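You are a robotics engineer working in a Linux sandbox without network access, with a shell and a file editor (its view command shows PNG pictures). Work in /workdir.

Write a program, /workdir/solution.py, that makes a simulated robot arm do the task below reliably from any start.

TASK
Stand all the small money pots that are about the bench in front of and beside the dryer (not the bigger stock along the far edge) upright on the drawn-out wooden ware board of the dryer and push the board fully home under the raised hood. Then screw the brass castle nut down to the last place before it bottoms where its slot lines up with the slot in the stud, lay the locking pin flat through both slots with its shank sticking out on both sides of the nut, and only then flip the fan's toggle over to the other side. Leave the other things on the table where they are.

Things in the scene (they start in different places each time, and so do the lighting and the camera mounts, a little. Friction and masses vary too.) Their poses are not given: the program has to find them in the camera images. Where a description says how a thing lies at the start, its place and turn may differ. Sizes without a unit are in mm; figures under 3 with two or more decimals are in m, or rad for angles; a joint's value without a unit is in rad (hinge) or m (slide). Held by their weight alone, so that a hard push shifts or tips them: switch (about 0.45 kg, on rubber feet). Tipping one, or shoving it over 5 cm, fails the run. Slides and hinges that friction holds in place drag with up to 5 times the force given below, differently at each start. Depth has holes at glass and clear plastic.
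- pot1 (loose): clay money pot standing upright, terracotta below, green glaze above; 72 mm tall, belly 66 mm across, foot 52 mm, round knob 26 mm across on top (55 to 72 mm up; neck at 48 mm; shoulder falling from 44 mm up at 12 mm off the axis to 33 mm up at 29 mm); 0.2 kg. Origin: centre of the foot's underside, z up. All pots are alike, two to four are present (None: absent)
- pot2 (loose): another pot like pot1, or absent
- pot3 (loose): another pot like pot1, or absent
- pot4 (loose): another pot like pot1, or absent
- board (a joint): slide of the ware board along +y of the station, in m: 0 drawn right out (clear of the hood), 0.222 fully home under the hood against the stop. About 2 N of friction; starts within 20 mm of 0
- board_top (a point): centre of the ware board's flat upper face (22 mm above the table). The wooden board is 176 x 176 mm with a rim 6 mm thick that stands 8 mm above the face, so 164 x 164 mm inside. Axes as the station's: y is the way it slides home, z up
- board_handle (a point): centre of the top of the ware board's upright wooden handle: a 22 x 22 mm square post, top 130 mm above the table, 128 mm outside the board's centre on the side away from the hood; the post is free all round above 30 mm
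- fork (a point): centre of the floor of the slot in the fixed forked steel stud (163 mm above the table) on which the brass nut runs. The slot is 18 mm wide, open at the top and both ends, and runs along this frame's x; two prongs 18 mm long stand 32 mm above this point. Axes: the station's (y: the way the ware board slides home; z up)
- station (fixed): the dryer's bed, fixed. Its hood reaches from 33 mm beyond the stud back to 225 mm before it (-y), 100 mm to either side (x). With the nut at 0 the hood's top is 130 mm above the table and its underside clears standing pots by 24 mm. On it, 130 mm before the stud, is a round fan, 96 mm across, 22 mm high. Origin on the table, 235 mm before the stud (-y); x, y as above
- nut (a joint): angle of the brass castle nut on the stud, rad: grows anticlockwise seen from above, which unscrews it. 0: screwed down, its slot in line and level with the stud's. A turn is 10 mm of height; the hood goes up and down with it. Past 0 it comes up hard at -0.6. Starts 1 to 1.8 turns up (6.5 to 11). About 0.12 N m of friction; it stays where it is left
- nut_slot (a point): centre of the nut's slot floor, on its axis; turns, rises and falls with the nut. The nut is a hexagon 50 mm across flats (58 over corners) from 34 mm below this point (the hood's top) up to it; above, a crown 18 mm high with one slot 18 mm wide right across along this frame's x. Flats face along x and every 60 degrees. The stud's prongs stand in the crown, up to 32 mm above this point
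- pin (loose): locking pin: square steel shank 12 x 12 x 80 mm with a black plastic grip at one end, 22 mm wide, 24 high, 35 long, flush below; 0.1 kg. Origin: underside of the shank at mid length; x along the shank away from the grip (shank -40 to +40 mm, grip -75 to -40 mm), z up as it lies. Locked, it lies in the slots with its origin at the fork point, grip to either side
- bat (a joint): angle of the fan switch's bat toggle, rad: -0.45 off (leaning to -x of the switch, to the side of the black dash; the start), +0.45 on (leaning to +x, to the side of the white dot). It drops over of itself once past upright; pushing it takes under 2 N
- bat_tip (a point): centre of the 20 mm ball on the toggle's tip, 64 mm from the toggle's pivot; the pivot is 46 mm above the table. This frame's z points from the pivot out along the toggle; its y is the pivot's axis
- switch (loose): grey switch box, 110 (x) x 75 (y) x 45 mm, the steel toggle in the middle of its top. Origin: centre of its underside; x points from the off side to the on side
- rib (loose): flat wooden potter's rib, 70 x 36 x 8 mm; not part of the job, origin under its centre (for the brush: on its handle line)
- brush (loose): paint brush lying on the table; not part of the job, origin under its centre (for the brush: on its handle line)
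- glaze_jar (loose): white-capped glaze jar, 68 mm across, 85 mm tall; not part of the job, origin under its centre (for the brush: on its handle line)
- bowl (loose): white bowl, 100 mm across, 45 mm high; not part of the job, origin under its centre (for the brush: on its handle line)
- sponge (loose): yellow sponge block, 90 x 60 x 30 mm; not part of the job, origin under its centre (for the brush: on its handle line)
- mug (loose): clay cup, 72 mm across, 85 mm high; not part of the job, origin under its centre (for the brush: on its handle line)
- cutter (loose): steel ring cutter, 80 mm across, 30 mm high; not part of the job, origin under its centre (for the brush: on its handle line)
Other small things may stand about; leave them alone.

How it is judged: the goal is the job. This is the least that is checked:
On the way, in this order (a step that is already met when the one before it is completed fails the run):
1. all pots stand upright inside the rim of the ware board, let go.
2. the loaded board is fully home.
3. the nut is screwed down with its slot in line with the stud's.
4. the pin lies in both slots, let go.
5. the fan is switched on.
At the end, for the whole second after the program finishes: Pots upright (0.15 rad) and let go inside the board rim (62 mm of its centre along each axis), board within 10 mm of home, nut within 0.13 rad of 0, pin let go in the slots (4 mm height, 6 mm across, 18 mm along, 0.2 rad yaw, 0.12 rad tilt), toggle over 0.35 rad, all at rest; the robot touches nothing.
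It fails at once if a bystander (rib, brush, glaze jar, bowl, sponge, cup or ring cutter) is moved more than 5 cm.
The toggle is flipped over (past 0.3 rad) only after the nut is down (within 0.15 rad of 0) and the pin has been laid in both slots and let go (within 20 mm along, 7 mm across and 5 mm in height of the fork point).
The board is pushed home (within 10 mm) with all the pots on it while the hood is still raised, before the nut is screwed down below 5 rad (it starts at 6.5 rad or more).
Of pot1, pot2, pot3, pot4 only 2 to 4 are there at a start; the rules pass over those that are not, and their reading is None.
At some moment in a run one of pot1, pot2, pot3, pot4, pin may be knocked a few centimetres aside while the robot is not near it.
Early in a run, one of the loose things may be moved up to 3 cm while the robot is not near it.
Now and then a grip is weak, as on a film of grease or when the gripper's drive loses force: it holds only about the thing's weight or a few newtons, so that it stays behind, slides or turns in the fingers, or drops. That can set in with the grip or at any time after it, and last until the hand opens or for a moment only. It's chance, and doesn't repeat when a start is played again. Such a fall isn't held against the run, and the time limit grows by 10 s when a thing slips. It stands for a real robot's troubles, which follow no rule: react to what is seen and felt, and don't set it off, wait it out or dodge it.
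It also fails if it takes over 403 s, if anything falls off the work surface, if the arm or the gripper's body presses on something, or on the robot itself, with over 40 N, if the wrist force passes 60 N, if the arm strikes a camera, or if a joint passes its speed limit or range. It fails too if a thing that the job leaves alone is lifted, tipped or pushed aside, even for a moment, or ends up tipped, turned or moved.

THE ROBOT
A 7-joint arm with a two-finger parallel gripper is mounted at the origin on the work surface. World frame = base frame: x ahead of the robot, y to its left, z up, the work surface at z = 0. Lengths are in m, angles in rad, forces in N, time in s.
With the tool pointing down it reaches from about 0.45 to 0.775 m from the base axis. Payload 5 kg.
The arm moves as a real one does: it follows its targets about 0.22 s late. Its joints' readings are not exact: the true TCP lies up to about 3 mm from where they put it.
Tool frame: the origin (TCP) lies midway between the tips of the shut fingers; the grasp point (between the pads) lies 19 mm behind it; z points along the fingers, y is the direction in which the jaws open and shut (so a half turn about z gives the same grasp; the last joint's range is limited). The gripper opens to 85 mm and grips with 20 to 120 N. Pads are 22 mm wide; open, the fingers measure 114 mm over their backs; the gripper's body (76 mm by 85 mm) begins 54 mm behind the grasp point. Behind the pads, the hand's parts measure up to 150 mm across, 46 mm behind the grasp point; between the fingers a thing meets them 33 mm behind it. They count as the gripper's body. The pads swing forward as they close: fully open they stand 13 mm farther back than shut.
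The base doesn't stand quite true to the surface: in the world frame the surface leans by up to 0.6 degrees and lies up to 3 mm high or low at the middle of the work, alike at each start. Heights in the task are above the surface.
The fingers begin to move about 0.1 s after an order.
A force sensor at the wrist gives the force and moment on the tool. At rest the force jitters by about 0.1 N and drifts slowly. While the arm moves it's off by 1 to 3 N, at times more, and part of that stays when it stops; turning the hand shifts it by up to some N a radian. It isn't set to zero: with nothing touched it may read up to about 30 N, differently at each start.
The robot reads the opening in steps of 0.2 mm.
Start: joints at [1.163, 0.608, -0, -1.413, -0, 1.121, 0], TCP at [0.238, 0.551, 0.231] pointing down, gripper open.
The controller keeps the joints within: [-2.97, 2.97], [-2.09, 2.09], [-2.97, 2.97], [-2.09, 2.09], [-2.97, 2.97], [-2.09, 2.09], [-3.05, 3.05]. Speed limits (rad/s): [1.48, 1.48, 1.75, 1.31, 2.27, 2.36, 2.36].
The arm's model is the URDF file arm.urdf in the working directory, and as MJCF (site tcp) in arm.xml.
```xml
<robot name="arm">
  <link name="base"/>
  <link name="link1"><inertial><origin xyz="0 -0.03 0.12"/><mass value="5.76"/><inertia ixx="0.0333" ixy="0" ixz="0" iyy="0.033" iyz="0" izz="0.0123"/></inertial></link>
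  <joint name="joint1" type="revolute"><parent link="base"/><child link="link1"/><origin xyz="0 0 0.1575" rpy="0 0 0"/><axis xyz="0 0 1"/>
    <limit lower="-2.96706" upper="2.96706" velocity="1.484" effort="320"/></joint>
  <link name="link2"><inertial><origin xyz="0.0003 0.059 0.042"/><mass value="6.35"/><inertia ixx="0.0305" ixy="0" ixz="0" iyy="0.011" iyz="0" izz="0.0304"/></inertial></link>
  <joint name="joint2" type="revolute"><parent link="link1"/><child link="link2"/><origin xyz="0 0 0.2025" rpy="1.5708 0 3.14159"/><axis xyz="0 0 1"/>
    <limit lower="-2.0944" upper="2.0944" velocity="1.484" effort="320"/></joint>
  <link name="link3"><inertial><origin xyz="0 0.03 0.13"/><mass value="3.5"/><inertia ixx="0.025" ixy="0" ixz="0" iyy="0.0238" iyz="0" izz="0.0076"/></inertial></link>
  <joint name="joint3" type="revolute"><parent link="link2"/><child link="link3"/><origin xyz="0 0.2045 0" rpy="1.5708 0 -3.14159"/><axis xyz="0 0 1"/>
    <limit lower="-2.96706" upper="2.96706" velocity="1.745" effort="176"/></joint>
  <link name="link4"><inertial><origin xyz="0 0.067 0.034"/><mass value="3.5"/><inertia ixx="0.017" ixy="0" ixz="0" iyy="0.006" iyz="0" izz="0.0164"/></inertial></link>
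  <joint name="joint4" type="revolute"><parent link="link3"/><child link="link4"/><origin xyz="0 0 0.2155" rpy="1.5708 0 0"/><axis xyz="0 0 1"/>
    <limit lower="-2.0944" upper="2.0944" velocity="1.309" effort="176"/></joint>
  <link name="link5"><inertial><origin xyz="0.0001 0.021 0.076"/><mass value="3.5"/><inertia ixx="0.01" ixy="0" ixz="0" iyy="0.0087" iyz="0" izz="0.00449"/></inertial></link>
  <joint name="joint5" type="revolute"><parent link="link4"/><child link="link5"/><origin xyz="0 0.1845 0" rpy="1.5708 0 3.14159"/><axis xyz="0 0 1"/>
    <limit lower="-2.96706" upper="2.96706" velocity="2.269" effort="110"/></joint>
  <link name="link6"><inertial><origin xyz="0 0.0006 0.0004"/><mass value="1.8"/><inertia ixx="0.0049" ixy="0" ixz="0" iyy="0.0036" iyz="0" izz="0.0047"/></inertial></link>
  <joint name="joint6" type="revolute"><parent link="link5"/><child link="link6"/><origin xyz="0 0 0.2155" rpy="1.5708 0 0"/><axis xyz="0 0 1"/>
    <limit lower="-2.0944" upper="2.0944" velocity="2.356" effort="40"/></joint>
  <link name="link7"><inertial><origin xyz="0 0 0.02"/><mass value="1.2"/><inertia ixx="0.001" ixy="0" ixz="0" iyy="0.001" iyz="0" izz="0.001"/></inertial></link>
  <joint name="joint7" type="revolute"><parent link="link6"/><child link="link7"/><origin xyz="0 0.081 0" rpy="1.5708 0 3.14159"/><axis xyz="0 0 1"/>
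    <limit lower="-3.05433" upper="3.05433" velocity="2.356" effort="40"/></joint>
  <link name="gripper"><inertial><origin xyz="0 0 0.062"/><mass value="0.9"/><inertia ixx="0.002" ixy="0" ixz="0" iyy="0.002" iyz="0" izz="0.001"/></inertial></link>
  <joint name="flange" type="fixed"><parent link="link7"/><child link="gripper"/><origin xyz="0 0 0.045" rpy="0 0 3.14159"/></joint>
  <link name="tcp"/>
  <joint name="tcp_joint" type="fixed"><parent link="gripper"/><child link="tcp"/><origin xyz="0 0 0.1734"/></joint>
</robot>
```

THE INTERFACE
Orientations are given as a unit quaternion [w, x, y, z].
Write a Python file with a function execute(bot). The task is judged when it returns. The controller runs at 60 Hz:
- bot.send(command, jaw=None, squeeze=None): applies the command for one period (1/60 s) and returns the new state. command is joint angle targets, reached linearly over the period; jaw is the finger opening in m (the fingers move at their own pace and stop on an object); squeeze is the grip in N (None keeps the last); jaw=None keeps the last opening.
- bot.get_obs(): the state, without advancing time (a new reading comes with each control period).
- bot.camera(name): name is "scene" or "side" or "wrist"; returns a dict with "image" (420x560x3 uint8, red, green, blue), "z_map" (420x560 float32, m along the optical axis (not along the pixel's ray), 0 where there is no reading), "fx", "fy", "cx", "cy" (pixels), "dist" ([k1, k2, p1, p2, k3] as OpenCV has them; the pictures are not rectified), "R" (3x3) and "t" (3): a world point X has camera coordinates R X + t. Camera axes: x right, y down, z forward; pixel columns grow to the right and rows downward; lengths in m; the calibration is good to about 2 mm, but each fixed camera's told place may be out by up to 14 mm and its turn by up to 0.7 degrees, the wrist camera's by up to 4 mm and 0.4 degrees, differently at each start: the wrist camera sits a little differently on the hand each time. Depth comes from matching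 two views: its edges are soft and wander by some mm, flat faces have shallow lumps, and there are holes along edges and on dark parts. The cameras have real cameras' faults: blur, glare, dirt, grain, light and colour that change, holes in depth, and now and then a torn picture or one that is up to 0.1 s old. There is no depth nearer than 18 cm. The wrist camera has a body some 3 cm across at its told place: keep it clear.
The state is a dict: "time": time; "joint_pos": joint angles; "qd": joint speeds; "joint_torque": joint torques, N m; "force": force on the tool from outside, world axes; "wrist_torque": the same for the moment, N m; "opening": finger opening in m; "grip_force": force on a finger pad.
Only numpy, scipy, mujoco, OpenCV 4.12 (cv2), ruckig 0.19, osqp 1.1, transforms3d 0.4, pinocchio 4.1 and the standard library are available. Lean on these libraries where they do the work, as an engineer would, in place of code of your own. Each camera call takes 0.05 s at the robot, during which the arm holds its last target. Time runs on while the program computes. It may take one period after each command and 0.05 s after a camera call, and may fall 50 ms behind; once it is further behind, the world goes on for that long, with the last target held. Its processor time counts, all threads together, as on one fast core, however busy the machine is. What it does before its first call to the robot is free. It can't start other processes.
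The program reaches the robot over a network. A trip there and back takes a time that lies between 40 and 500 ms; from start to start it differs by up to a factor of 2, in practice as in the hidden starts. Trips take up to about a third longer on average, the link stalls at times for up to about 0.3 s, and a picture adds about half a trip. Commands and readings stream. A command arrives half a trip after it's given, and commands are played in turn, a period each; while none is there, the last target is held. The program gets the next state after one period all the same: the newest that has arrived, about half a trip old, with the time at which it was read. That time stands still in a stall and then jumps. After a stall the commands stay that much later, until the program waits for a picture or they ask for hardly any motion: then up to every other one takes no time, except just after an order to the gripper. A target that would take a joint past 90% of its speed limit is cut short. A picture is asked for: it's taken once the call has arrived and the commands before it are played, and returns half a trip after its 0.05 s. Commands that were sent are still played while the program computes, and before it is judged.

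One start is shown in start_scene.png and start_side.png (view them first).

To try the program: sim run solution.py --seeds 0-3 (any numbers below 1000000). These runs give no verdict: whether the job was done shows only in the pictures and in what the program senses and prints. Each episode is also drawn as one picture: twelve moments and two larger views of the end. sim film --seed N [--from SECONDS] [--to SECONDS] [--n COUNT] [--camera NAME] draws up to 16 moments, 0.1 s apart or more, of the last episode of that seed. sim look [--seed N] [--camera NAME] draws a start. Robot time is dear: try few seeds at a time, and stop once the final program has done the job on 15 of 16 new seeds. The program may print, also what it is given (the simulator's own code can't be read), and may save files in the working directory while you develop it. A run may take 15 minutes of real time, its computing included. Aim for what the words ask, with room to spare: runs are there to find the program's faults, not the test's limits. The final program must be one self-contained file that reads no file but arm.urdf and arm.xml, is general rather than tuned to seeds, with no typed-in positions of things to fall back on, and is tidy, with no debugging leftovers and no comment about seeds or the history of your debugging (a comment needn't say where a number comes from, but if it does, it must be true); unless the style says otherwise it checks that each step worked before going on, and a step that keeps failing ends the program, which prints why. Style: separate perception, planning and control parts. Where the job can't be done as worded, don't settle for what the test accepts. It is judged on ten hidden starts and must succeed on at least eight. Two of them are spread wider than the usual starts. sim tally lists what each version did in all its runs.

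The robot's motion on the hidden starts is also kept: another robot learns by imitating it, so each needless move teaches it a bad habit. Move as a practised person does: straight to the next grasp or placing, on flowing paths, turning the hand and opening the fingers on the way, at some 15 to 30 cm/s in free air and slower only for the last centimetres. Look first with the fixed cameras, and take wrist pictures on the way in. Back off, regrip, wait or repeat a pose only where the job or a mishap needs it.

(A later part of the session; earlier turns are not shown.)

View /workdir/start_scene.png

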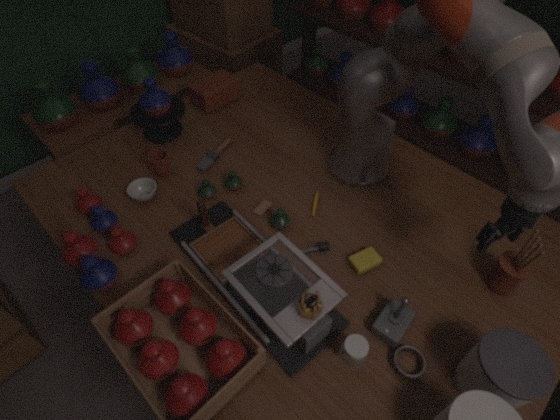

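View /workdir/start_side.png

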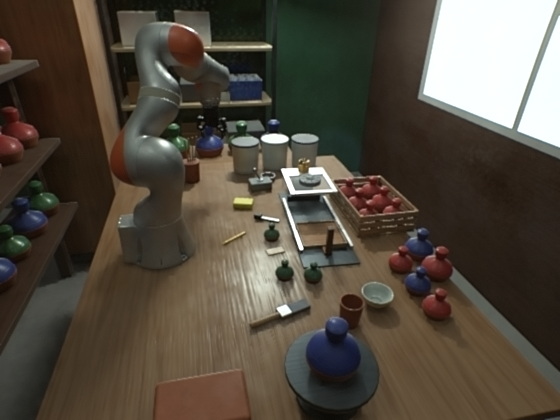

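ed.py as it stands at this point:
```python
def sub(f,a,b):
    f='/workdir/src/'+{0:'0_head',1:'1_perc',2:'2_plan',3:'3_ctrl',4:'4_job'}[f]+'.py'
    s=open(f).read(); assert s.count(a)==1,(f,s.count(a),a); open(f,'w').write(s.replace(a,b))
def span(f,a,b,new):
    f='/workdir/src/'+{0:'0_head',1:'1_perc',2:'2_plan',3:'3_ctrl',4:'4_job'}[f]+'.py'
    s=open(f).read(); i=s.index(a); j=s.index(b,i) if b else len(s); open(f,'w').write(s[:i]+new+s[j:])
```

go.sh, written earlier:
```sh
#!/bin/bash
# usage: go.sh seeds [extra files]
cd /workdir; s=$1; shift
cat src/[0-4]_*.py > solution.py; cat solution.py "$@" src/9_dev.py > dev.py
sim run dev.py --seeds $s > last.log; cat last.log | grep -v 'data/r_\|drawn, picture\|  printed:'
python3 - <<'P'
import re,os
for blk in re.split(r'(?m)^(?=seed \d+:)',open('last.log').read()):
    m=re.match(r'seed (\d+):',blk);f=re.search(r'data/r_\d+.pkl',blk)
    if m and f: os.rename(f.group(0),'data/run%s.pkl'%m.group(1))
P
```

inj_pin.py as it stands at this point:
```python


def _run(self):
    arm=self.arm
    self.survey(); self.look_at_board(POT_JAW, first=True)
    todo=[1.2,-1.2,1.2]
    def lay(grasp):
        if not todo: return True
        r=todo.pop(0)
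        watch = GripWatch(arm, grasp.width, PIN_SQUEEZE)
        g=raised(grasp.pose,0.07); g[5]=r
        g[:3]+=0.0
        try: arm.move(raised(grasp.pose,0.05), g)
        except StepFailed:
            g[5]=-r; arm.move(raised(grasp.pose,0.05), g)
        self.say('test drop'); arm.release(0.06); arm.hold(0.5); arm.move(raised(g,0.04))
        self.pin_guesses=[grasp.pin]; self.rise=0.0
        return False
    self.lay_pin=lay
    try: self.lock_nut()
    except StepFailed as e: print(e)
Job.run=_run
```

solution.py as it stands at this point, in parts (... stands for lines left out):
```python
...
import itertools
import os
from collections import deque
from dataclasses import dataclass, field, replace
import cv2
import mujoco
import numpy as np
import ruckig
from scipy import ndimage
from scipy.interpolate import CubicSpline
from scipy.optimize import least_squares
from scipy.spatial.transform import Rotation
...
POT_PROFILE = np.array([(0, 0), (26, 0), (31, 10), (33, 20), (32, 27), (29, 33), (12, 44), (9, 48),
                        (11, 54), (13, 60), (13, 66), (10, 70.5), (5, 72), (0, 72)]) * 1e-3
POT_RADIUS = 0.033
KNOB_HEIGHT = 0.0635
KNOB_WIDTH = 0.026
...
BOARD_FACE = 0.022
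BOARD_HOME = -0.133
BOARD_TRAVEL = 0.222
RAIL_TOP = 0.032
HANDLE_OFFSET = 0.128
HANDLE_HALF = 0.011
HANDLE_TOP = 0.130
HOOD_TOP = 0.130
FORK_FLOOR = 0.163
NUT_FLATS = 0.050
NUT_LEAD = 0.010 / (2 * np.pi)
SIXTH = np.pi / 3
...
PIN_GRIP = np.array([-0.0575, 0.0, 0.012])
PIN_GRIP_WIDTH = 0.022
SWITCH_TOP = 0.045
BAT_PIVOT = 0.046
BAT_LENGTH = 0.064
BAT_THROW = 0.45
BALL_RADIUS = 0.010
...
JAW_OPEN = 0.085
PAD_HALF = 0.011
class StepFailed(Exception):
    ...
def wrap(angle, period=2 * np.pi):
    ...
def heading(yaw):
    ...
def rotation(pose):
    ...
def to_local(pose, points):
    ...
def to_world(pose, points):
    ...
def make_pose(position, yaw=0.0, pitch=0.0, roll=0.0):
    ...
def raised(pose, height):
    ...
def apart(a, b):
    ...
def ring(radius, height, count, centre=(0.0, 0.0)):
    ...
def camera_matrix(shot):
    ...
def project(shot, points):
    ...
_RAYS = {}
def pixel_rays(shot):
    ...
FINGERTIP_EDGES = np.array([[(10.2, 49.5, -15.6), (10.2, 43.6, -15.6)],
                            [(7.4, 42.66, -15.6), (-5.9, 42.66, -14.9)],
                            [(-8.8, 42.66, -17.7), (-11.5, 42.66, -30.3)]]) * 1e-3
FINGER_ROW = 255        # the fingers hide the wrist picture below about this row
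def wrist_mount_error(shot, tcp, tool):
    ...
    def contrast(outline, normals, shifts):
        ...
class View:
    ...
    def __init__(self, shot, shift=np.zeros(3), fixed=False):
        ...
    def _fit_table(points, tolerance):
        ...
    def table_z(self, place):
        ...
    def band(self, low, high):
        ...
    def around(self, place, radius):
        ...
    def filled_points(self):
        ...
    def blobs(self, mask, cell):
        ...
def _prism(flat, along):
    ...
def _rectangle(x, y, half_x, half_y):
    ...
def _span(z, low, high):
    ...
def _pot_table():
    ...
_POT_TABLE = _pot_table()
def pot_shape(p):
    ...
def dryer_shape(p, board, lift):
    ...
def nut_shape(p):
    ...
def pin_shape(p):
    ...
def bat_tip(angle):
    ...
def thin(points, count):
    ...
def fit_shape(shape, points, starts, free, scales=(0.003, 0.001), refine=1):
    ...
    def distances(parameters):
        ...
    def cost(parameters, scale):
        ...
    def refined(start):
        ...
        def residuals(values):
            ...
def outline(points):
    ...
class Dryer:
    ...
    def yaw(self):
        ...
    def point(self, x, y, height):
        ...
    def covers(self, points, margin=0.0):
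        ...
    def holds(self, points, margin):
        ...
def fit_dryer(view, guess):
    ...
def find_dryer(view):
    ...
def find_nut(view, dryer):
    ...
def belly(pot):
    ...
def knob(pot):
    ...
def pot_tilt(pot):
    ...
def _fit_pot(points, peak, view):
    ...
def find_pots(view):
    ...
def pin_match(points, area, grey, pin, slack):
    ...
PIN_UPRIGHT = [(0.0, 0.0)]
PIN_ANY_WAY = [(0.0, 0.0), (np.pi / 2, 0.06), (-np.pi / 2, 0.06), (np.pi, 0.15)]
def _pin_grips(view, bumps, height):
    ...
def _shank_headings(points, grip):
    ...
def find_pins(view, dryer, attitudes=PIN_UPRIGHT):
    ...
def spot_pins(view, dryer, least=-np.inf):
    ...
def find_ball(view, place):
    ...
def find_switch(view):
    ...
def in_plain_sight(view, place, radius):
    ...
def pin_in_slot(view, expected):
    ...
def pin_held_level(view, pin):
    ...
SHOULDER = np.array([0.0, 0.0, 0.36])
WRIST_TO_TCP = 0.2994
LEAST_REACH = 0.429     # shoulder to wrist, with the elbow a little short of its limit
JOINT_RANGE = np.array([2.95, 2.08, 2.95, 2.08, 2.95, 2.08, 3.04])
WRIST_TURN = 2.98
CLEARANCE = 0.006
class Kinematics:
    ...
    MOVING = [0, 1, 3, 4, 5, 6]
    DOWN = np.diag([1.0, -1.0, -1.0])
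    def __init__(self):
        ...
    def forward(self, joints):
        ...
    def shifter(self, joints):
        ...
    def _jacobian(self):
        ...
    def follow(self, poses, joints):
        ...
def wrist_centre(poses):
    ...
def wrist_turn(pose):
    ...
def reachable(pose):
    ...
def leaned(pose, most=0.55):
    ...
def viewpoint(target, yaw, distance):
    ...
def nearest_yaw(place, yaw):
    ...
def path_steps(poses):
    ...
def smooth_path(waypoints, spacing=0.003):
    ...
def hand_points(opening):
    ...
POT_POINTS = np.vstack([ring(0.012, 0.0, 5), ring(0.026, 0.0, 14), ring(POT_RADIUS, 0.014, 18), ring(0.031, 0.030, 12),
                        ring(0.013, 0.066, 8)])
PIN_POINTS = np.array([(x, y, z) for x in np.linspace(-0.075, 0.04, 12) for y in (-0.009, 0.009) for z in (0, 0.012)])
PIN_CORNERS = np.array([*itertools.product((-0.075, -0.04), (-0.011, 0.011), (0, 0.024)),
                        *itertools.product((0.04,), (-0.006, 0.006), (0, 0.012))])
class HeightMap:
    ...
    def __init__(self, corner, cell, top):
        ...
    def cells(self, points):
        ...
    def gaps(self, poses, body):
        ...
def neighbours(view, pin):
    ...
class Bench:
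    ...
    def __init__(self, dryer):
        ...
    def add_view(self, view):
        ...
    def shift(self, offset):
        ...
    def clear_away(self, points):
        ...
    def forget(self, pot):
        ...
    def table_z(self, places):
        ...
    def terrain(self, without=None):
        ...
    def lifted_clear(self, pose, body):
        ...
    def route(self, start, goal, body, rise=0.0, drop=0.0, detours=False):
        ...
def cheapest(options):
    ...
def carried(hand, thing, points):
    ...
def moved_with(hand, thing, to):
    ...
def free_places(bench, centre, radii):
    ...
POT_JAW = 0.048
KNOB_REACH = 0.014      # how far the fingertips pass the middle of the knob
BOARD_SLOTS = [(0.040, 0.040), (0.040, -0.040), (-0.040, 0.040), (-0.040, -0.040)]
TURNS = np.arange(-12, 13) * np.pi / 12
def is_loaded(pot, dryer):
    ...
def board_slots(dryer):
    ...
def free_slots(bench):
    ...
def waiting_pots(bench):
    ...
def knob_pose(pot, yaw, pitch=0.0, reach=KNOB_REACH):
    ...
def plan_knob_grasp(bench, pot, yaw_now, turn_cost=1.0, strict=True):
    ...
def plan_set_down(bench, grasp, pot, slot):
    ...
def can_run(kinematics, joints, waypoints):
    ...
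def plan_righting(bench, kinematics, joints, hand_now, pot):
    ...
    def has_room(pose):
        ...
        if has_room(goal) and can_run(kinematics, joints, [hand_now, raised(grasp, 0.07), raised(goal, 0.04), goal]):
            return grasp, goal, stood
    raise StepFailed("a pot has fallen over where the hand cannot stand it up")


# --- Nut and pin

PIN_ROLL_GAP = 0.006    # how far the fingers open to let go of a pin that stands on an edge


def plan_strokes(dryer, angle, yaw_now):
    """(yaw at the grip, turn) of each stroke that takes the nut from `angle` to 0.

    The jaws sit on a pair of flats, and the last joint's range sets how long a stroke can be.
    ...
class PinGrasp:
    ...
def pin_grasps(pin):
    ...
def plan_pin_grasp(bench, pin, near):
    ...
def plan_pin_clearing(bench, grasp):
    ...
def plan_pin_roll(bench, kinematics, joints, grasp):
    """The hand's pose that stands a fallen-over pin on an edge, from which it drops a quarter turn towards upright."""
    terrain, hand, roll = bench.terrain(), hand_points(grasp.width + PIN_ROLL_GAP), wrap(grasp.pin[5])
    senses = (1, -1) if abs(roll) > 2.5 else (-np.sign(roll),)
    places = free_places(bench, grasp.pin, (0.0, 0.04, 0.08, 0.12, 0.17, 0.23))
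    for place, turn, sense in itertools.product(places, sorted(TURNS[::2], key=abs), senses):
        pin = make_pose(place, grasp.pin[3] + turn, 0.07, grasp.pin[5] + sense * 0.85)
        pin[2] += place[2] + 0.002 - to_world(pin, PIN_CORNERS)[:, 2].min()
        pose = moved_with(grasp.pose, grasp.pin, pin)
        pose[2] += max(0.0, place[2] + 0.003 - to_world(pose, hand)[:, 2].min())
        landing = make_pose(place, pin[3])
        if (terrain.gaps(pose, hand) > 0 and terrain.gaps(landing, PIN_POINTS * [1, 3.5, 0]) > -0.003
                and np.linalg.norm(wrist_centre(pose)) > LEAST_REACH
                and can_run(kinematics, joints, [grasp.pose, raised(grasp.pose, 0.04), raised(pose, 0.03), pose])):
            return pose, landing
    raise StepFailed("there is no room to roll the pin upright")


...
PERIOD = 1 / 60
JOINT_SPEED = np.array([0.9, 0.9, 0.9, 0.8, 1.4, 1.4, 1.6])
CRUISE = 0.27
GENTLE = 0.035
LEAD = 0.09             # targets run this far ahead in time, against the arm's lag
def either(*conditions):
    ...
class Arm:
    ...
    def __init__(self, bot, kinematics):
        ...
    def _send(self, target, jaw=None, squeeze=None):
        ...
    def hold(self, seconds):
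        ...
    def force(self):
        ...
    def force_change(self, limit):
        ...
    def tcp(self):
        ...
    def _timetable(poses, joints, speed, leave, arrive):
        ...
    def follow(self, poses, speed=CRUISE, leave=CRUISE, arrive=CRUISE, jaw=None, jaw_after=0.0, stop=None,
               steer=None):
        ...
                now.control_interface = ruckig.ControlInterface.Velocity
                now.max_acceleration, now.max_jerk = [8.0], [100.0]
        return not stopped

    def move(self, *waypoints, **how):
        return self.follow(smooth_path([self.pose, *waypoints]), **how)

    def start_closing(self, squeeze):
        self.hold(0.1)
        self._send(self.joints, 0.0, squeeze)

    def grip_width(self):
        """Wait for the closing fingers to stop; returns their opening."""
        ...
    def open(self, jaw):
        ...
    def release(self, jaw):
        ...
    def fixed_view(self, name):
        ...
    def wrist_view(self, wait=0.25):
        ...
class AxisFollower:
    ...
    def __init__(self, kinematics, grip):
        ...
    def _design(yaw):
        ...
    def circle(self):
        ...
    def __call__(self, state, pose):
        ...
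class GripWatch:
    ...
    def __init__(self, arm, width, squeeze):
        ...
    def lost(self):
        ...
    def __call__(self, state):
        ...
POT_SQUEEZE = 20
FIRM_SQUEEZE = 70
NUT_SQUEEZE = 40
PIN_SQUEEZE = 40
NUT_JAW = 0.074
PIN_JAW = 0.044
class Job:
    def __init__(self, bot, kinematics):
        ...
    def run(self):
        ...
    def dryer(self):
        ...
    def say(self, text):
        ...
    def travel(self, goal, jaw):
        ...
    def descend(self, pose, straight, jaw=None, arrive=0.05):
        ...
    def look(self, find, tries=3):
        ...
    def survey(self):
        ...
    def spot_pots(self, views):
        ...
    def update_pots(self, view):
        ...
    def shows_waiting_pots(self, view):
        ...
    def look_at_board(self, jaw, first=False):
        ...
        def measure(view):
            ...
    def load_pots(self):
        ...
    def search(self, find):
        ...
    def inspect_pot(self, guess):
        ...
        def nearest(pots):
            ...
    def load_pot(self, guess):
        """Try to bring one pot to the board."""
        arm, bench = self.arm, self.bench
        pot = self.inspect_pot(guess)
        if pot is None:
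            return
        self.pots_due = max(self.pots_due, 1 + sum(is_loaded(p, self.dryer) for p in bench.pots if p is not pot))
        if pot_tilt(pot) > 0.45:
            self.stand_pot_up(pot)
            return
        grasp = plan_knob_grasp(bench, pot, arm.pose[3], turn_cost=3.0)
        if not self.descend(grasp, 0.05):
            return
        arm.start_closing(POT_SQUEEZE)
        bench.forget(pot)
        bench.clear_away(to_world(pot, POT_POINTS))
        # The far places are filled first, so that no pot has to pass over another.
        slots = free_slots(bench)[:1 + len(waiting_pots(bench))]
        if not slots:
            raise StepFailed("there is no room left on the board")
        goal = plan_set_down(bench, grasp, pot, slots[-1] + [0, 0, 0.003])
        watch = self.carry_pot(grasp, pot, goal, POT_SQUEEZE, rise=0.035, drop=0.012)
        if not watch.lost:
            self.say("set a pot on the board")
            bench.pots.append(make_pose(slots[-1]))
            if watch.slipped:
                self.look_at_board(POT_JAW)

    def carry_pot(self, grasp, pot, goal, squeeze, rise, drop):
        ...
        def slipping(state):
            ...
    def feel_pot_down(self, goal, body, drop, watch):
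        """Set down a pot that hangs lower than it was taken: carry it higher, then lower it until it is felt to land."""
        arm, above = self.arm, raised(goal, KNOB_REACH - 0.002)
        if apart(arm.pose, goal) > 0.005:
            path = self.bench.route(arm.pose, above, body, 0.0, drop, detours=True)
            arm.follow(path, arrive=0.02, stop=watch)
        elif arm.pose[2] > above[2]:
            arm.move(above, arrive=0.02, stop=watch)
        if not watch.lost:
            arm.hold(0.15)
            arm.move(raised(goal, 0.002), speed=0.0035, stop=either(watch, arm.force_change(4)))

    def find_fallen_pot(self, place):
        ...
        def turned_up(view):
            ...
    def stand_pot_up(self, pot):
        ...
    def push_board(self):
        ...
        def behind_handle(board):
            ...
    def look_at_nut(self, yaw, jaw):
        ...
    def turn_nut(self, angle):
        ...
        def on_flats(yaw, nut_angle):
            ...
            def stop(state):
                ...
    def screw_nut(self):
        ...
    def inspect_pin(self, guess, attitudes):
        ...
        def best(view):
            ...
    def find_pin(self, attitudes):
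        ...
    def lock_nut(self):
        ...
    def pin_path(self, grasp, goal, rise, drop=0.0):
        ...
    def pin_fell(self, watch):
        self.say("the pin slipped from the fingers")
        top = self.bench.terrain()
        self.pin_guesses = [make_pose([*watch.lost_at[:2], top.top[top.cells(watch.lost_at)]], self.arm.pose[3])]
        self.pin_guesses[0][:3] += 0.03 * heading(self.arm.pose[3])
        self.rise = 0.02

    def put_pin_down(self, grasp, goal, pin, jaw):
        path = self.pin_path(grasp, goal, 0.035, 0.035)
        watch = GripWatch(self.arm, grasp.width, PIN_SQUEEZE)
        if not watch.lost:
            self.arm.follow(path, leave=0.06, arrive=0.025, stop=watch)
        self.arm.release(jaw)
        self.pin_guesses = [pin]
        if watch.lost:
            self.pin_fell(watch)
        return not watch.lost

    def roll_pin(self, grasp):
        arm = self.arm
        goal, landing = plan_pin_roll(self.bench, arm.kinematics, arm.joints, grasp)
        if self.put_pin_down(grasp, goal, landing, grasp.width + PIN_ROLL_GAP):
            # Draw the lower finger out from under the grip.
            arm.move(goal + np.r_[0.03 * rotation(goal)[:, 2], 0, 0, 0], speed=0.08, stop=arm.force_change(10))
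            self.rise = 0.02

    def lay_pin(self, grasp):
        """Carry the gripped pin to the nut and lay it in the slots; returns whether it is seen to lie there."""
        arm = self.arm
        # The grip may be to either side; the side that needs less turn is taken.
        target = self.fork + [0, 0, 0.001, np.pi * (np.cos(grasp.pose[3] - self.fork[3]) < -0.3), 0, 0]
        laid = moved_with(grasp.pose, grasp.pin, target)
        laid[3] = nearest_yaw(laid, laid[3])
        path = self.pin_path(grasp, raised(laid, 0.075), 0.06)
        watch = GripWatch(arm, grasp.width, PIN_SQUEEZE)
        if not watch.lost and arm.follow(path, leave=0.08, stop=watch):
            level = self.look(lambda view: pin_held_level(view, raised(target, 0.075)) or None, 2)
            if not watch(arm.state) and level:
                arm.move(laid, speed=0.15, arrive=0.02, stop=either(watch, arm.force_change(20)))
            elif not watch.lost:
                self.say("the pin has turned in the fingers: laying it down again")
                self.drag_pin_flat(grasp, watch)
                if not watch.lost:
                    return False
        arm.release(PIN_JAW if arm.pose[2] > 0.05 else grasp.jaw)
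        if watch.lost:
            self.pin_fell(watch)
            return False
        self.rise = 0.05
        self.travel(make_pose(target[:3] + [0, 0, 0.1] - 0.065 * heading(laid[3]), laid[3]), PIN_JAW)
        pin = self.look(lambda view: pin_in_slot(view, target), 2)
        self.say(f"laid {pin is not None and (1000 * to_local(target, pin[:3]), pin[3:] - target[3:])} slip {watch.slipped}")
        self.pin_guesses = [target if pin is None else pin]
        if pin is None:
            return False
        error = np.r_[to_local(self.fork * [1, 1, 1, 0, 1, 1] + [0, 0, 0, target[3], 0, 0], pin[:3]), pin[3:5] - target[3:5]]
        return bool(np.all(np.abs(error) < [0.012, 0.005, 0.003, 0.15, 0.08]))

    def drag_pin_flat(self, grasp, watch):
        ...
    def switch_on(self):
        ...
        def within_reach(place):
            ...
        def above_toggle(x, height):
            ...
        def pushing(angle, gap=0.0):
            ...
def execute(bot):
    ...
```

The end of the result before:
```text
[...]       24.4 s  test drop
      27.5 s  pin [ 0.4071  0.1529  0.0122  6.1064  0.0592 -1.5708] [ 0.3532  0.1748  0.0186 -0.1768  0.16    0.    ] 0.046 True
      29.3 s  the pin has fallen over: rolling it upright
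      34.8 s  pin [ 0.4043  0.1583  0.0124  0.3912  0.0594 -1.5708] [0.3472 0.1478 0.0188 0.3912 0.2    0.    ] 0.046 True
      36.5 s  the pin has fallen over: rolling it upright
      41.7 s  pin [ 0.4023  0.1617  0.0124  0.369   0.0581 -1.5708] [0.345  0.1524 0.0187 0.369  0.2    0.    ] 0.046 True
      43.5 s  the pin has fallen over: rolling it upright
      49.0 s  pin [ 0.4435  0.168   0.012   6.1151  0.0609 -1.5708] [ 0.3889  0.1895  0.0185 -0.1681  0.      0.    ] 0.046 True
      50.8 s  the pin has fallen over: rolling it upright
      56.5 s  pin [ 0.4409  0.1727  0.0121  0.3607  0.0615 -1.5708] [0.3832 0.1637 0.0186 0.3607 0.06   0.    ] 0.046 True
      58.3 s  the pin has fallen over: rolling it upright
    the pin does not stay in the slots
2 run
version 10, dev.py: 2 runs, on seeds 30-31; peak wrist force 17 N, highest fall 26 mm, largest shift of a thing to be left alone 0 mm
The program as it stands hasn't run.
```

```bash
cd /workdir && sim film --seed 31 --from 31 --to 34.5 --n 16 --camera wrist; python3 plot.py 31 27 36
```

```text
picture: /workdir/pics/part_3_31.png
```

View /workdir/pics/part_3_31.png

View /workdir/o.png

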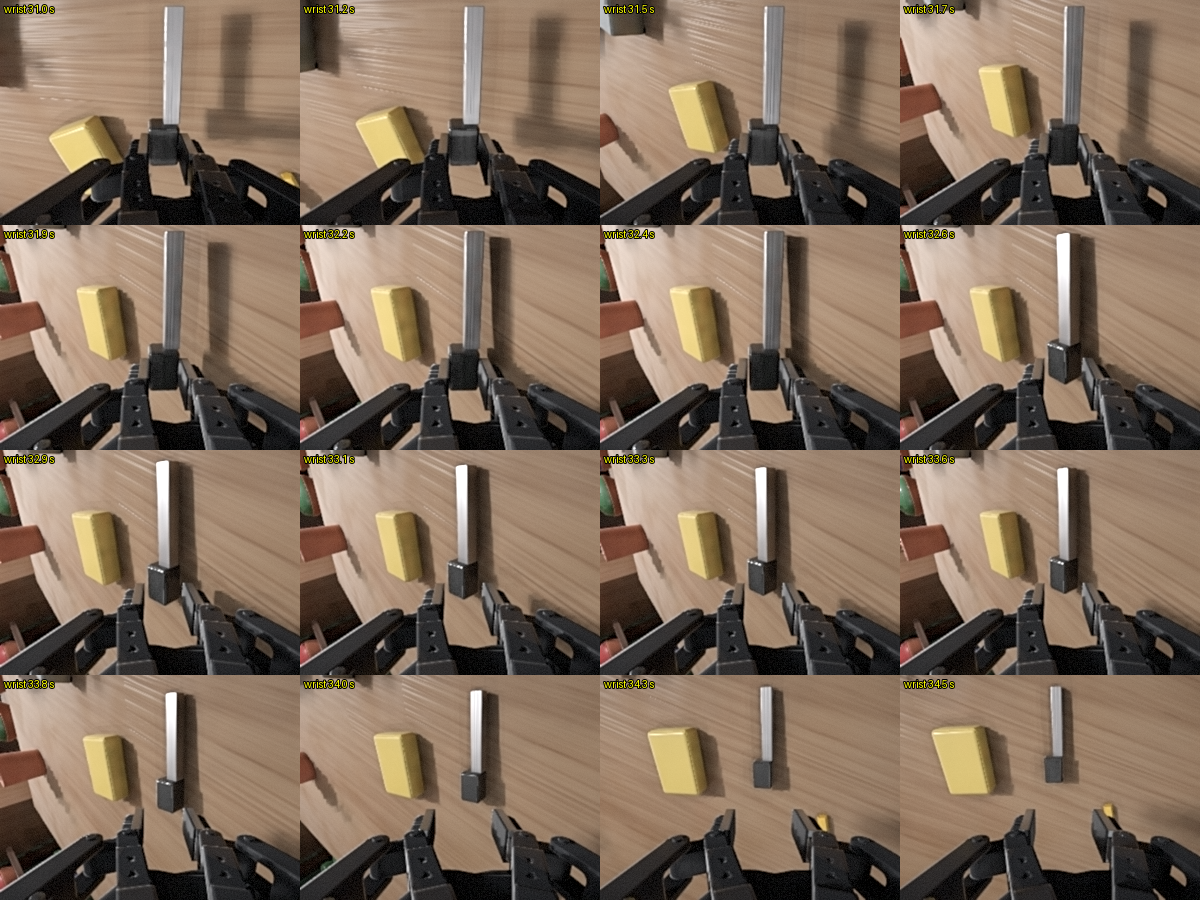

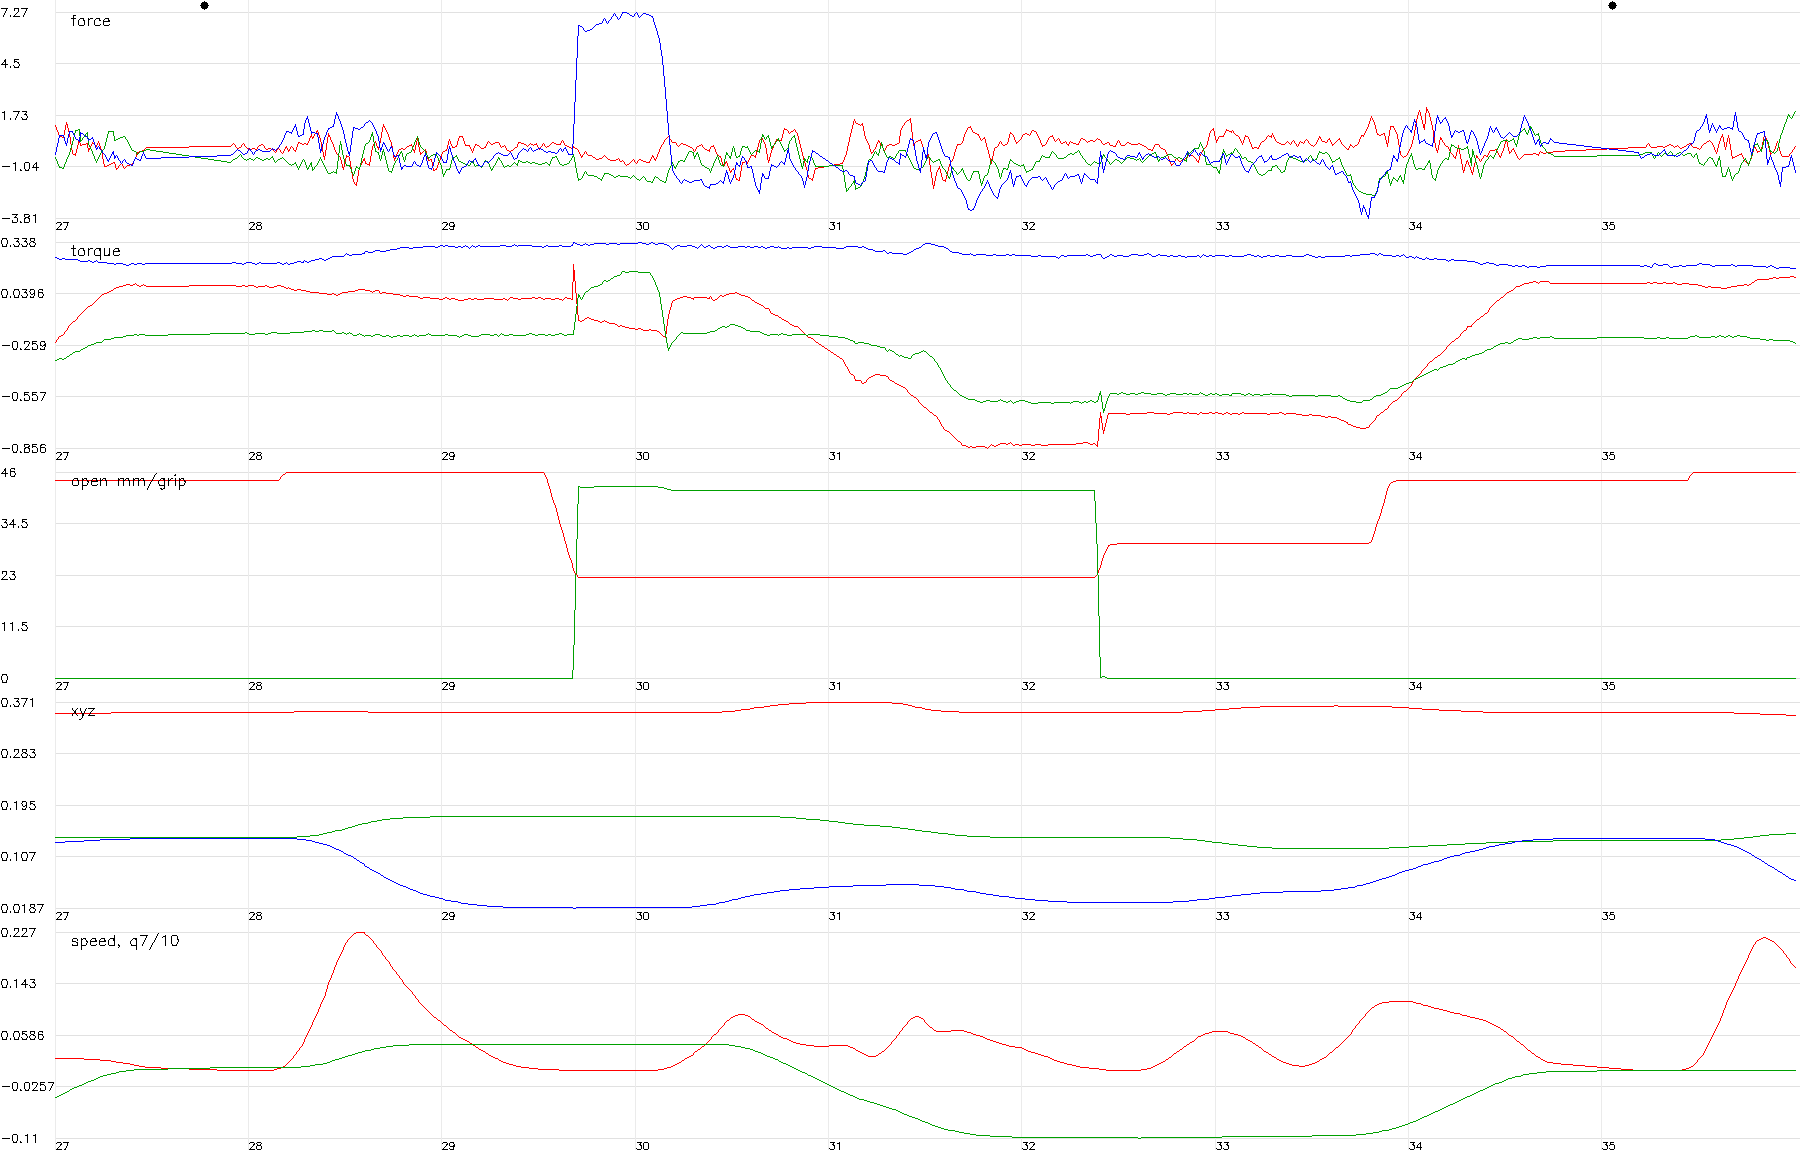

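```bash
cd /workdir && python3 - <<'E'
from ed import *
sub(2,'PIN_ROLL_GAP = 0.006 ','PIN_ROLL_GAP = 0.004 ')
sub(2,'sense * 0.85)','sense * 0.93)')
sub(2,'''        landing = make_pose(place, pin[3])
        if (terrain.gaps(pose, hand) > 0 and terrain.gaps(landing, PIN_POINTS * [1, 3.5, 0]) > -0.003
                and np.linalg.norm(wrist_centre(pose)) > LEAST_REACH
''','''        landing = make_pose(place, pin[3])
        later = next(pin_grasps(landing), None)
        if (later is not None and later.on_grip and abs(later.pose[4]) < 0.3
                and terrain.gaps(pose, hand) > 0 and terrain.gaps(landing, PIN_POINTS * [1, 3.5, 0]) > -0.003
                and np.linalg.norm(wrist_centre(pose)) > LEAST_REACH
''')
span(4,'    def put_pin_down','    def lay_pin','''    def put_pin_down(self, grasp, goal, pin, jaw):
        """Carry the pin on which the fingers are closing to `goal`, feel it down and let go; False if it fell."""
        arm = self.arm
        path = self.pin_path(grasp, raised(goal, 0.002), 0.035, 0.035)
        watch = GripWatch(arm, grasp.width, PIN_SQUEEZE)
        if not watch.lost and arm.follow(path, leave=0.06, arrive=0.025, stop=watch):
            arm.feel_down(raised(goal, -0.008), watch)
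        arm.release(jaw)
        self.pin_guesses = [pin]
        if watch.lost:
            self.pin_fell(watch)
        return not watch.lost

    def roll_pin(self, grasp):
        arm = self.arm
        goal, landing = plan_pin_roll(self.bench, arm.kinematics, arm.joints, grasp)
        if self.put_pin_down(grasp, goal, landing, grasp.width + PIN_ROLL_GAP):
            # The lower finger is drawn out from under the grip, and the upper one tips it over.
            away = rotation(goal)[:, 2] * [1, 1, 0.1]
            arm.move(arm.pose + np.r_[0.04 * away, 0, 0, 0], speed=0.06, stop=arm.force_change(15))
            self.rise = 0.02

''')
sub(4,'''        if not watch.lost:
            arm.hold(0.15)
            arm.move(raised(goal, 0.002), speed=0.0035, stop=either(watch, arm.force_change(4)))
''','''        if not watch.lost:
            arm.feel_down(raised(goal, 0.002), watch)
''')
sub(3,'''    def start_closing(''','''    def feel_down(self, lowest, stop):
        """Creep down to a pose until what is held lands, then take back what the lag has added to the pressure."""
        self.hold(0.3)
        if not self.move(lowest, speed=0.0035, stop=either(stop, self.force_change(3))):
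            self.move(raised(self.pose, 0.001))

    def start_closing(''')
E
sed -i 's/todo=\[1.2,-1.2,1.2\]/todo=[1.45,-1.45,1.45]/; s/raised(grasp.pose,0.07)/raised(grasp.pose,0.09)/' inj_pin.py
./go.sh 31 inj_pin.py
```

```text
seed 31: ran (53.19 s, 1.09 s of it while the program computed)
  peaks (forces smoothed over 0.04 s; joint_speed as a share of its limit): {'wrist_N': 15.05, 'joint_speed': 0.67}
       0.0 s  found the dryer and 2 pots
       6.8 s  pin [0.4255 0.1613 0.0036 0.2658 0.     0.    ] [0.3692 0.146  0.009  0.2658 0.12   0.    ] 0.044 True
      10.9 s  test drop
      14.2 s  pin [ 0.4253  0.1607  0.0037  0.2335 -0.      0.    ] [0.3686 0.1472 0.009  0.2335 0.12   0.    ] 0.044 True
      18.1 s  test drop
      21.2 s  pin [0.4476 0.1493 0.012  0.9704 0.061  1.5708] [0.4251 0.0952 0.0185 0.9704 0.     0.    ] 0.046 True
      23.2 s  the pin has fallen over: rolling it upright
      31.7 s  pin [ 0.4464  0.1495  0.0034  6.2098 -0.001   0.    ] [ 0.3886  0.1537  0.008  -0.0734  0.06    0.    ] 0.044 True
      35.9 s  test drop
      39.4 s  pin [ 0.4452  0.1554  0.012   6.0601  0.0594 -1.5708] [ 0.3919  0.1798  0.0184 -0.2231  0.      0.    ] 0.046 True
      41.2 s  the pin has fallen over: rolling it upright
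      49.9 s  pin [ 0.445   0.1528  0.0035  0.2847 -0.0019  0.    ] [0.3892 0.1365 0.0083 0.2847 0.08   0.    ] 0.044 True
      51.7 s  the pin lies in both slots
1 run
version 11, dev.py: 1 runs, on seeds 31; peak wrist force 15 N, highest fall 33 mm, largest shift of a thing to be left alone 0 mm
The program as it stands hasn't run.
```

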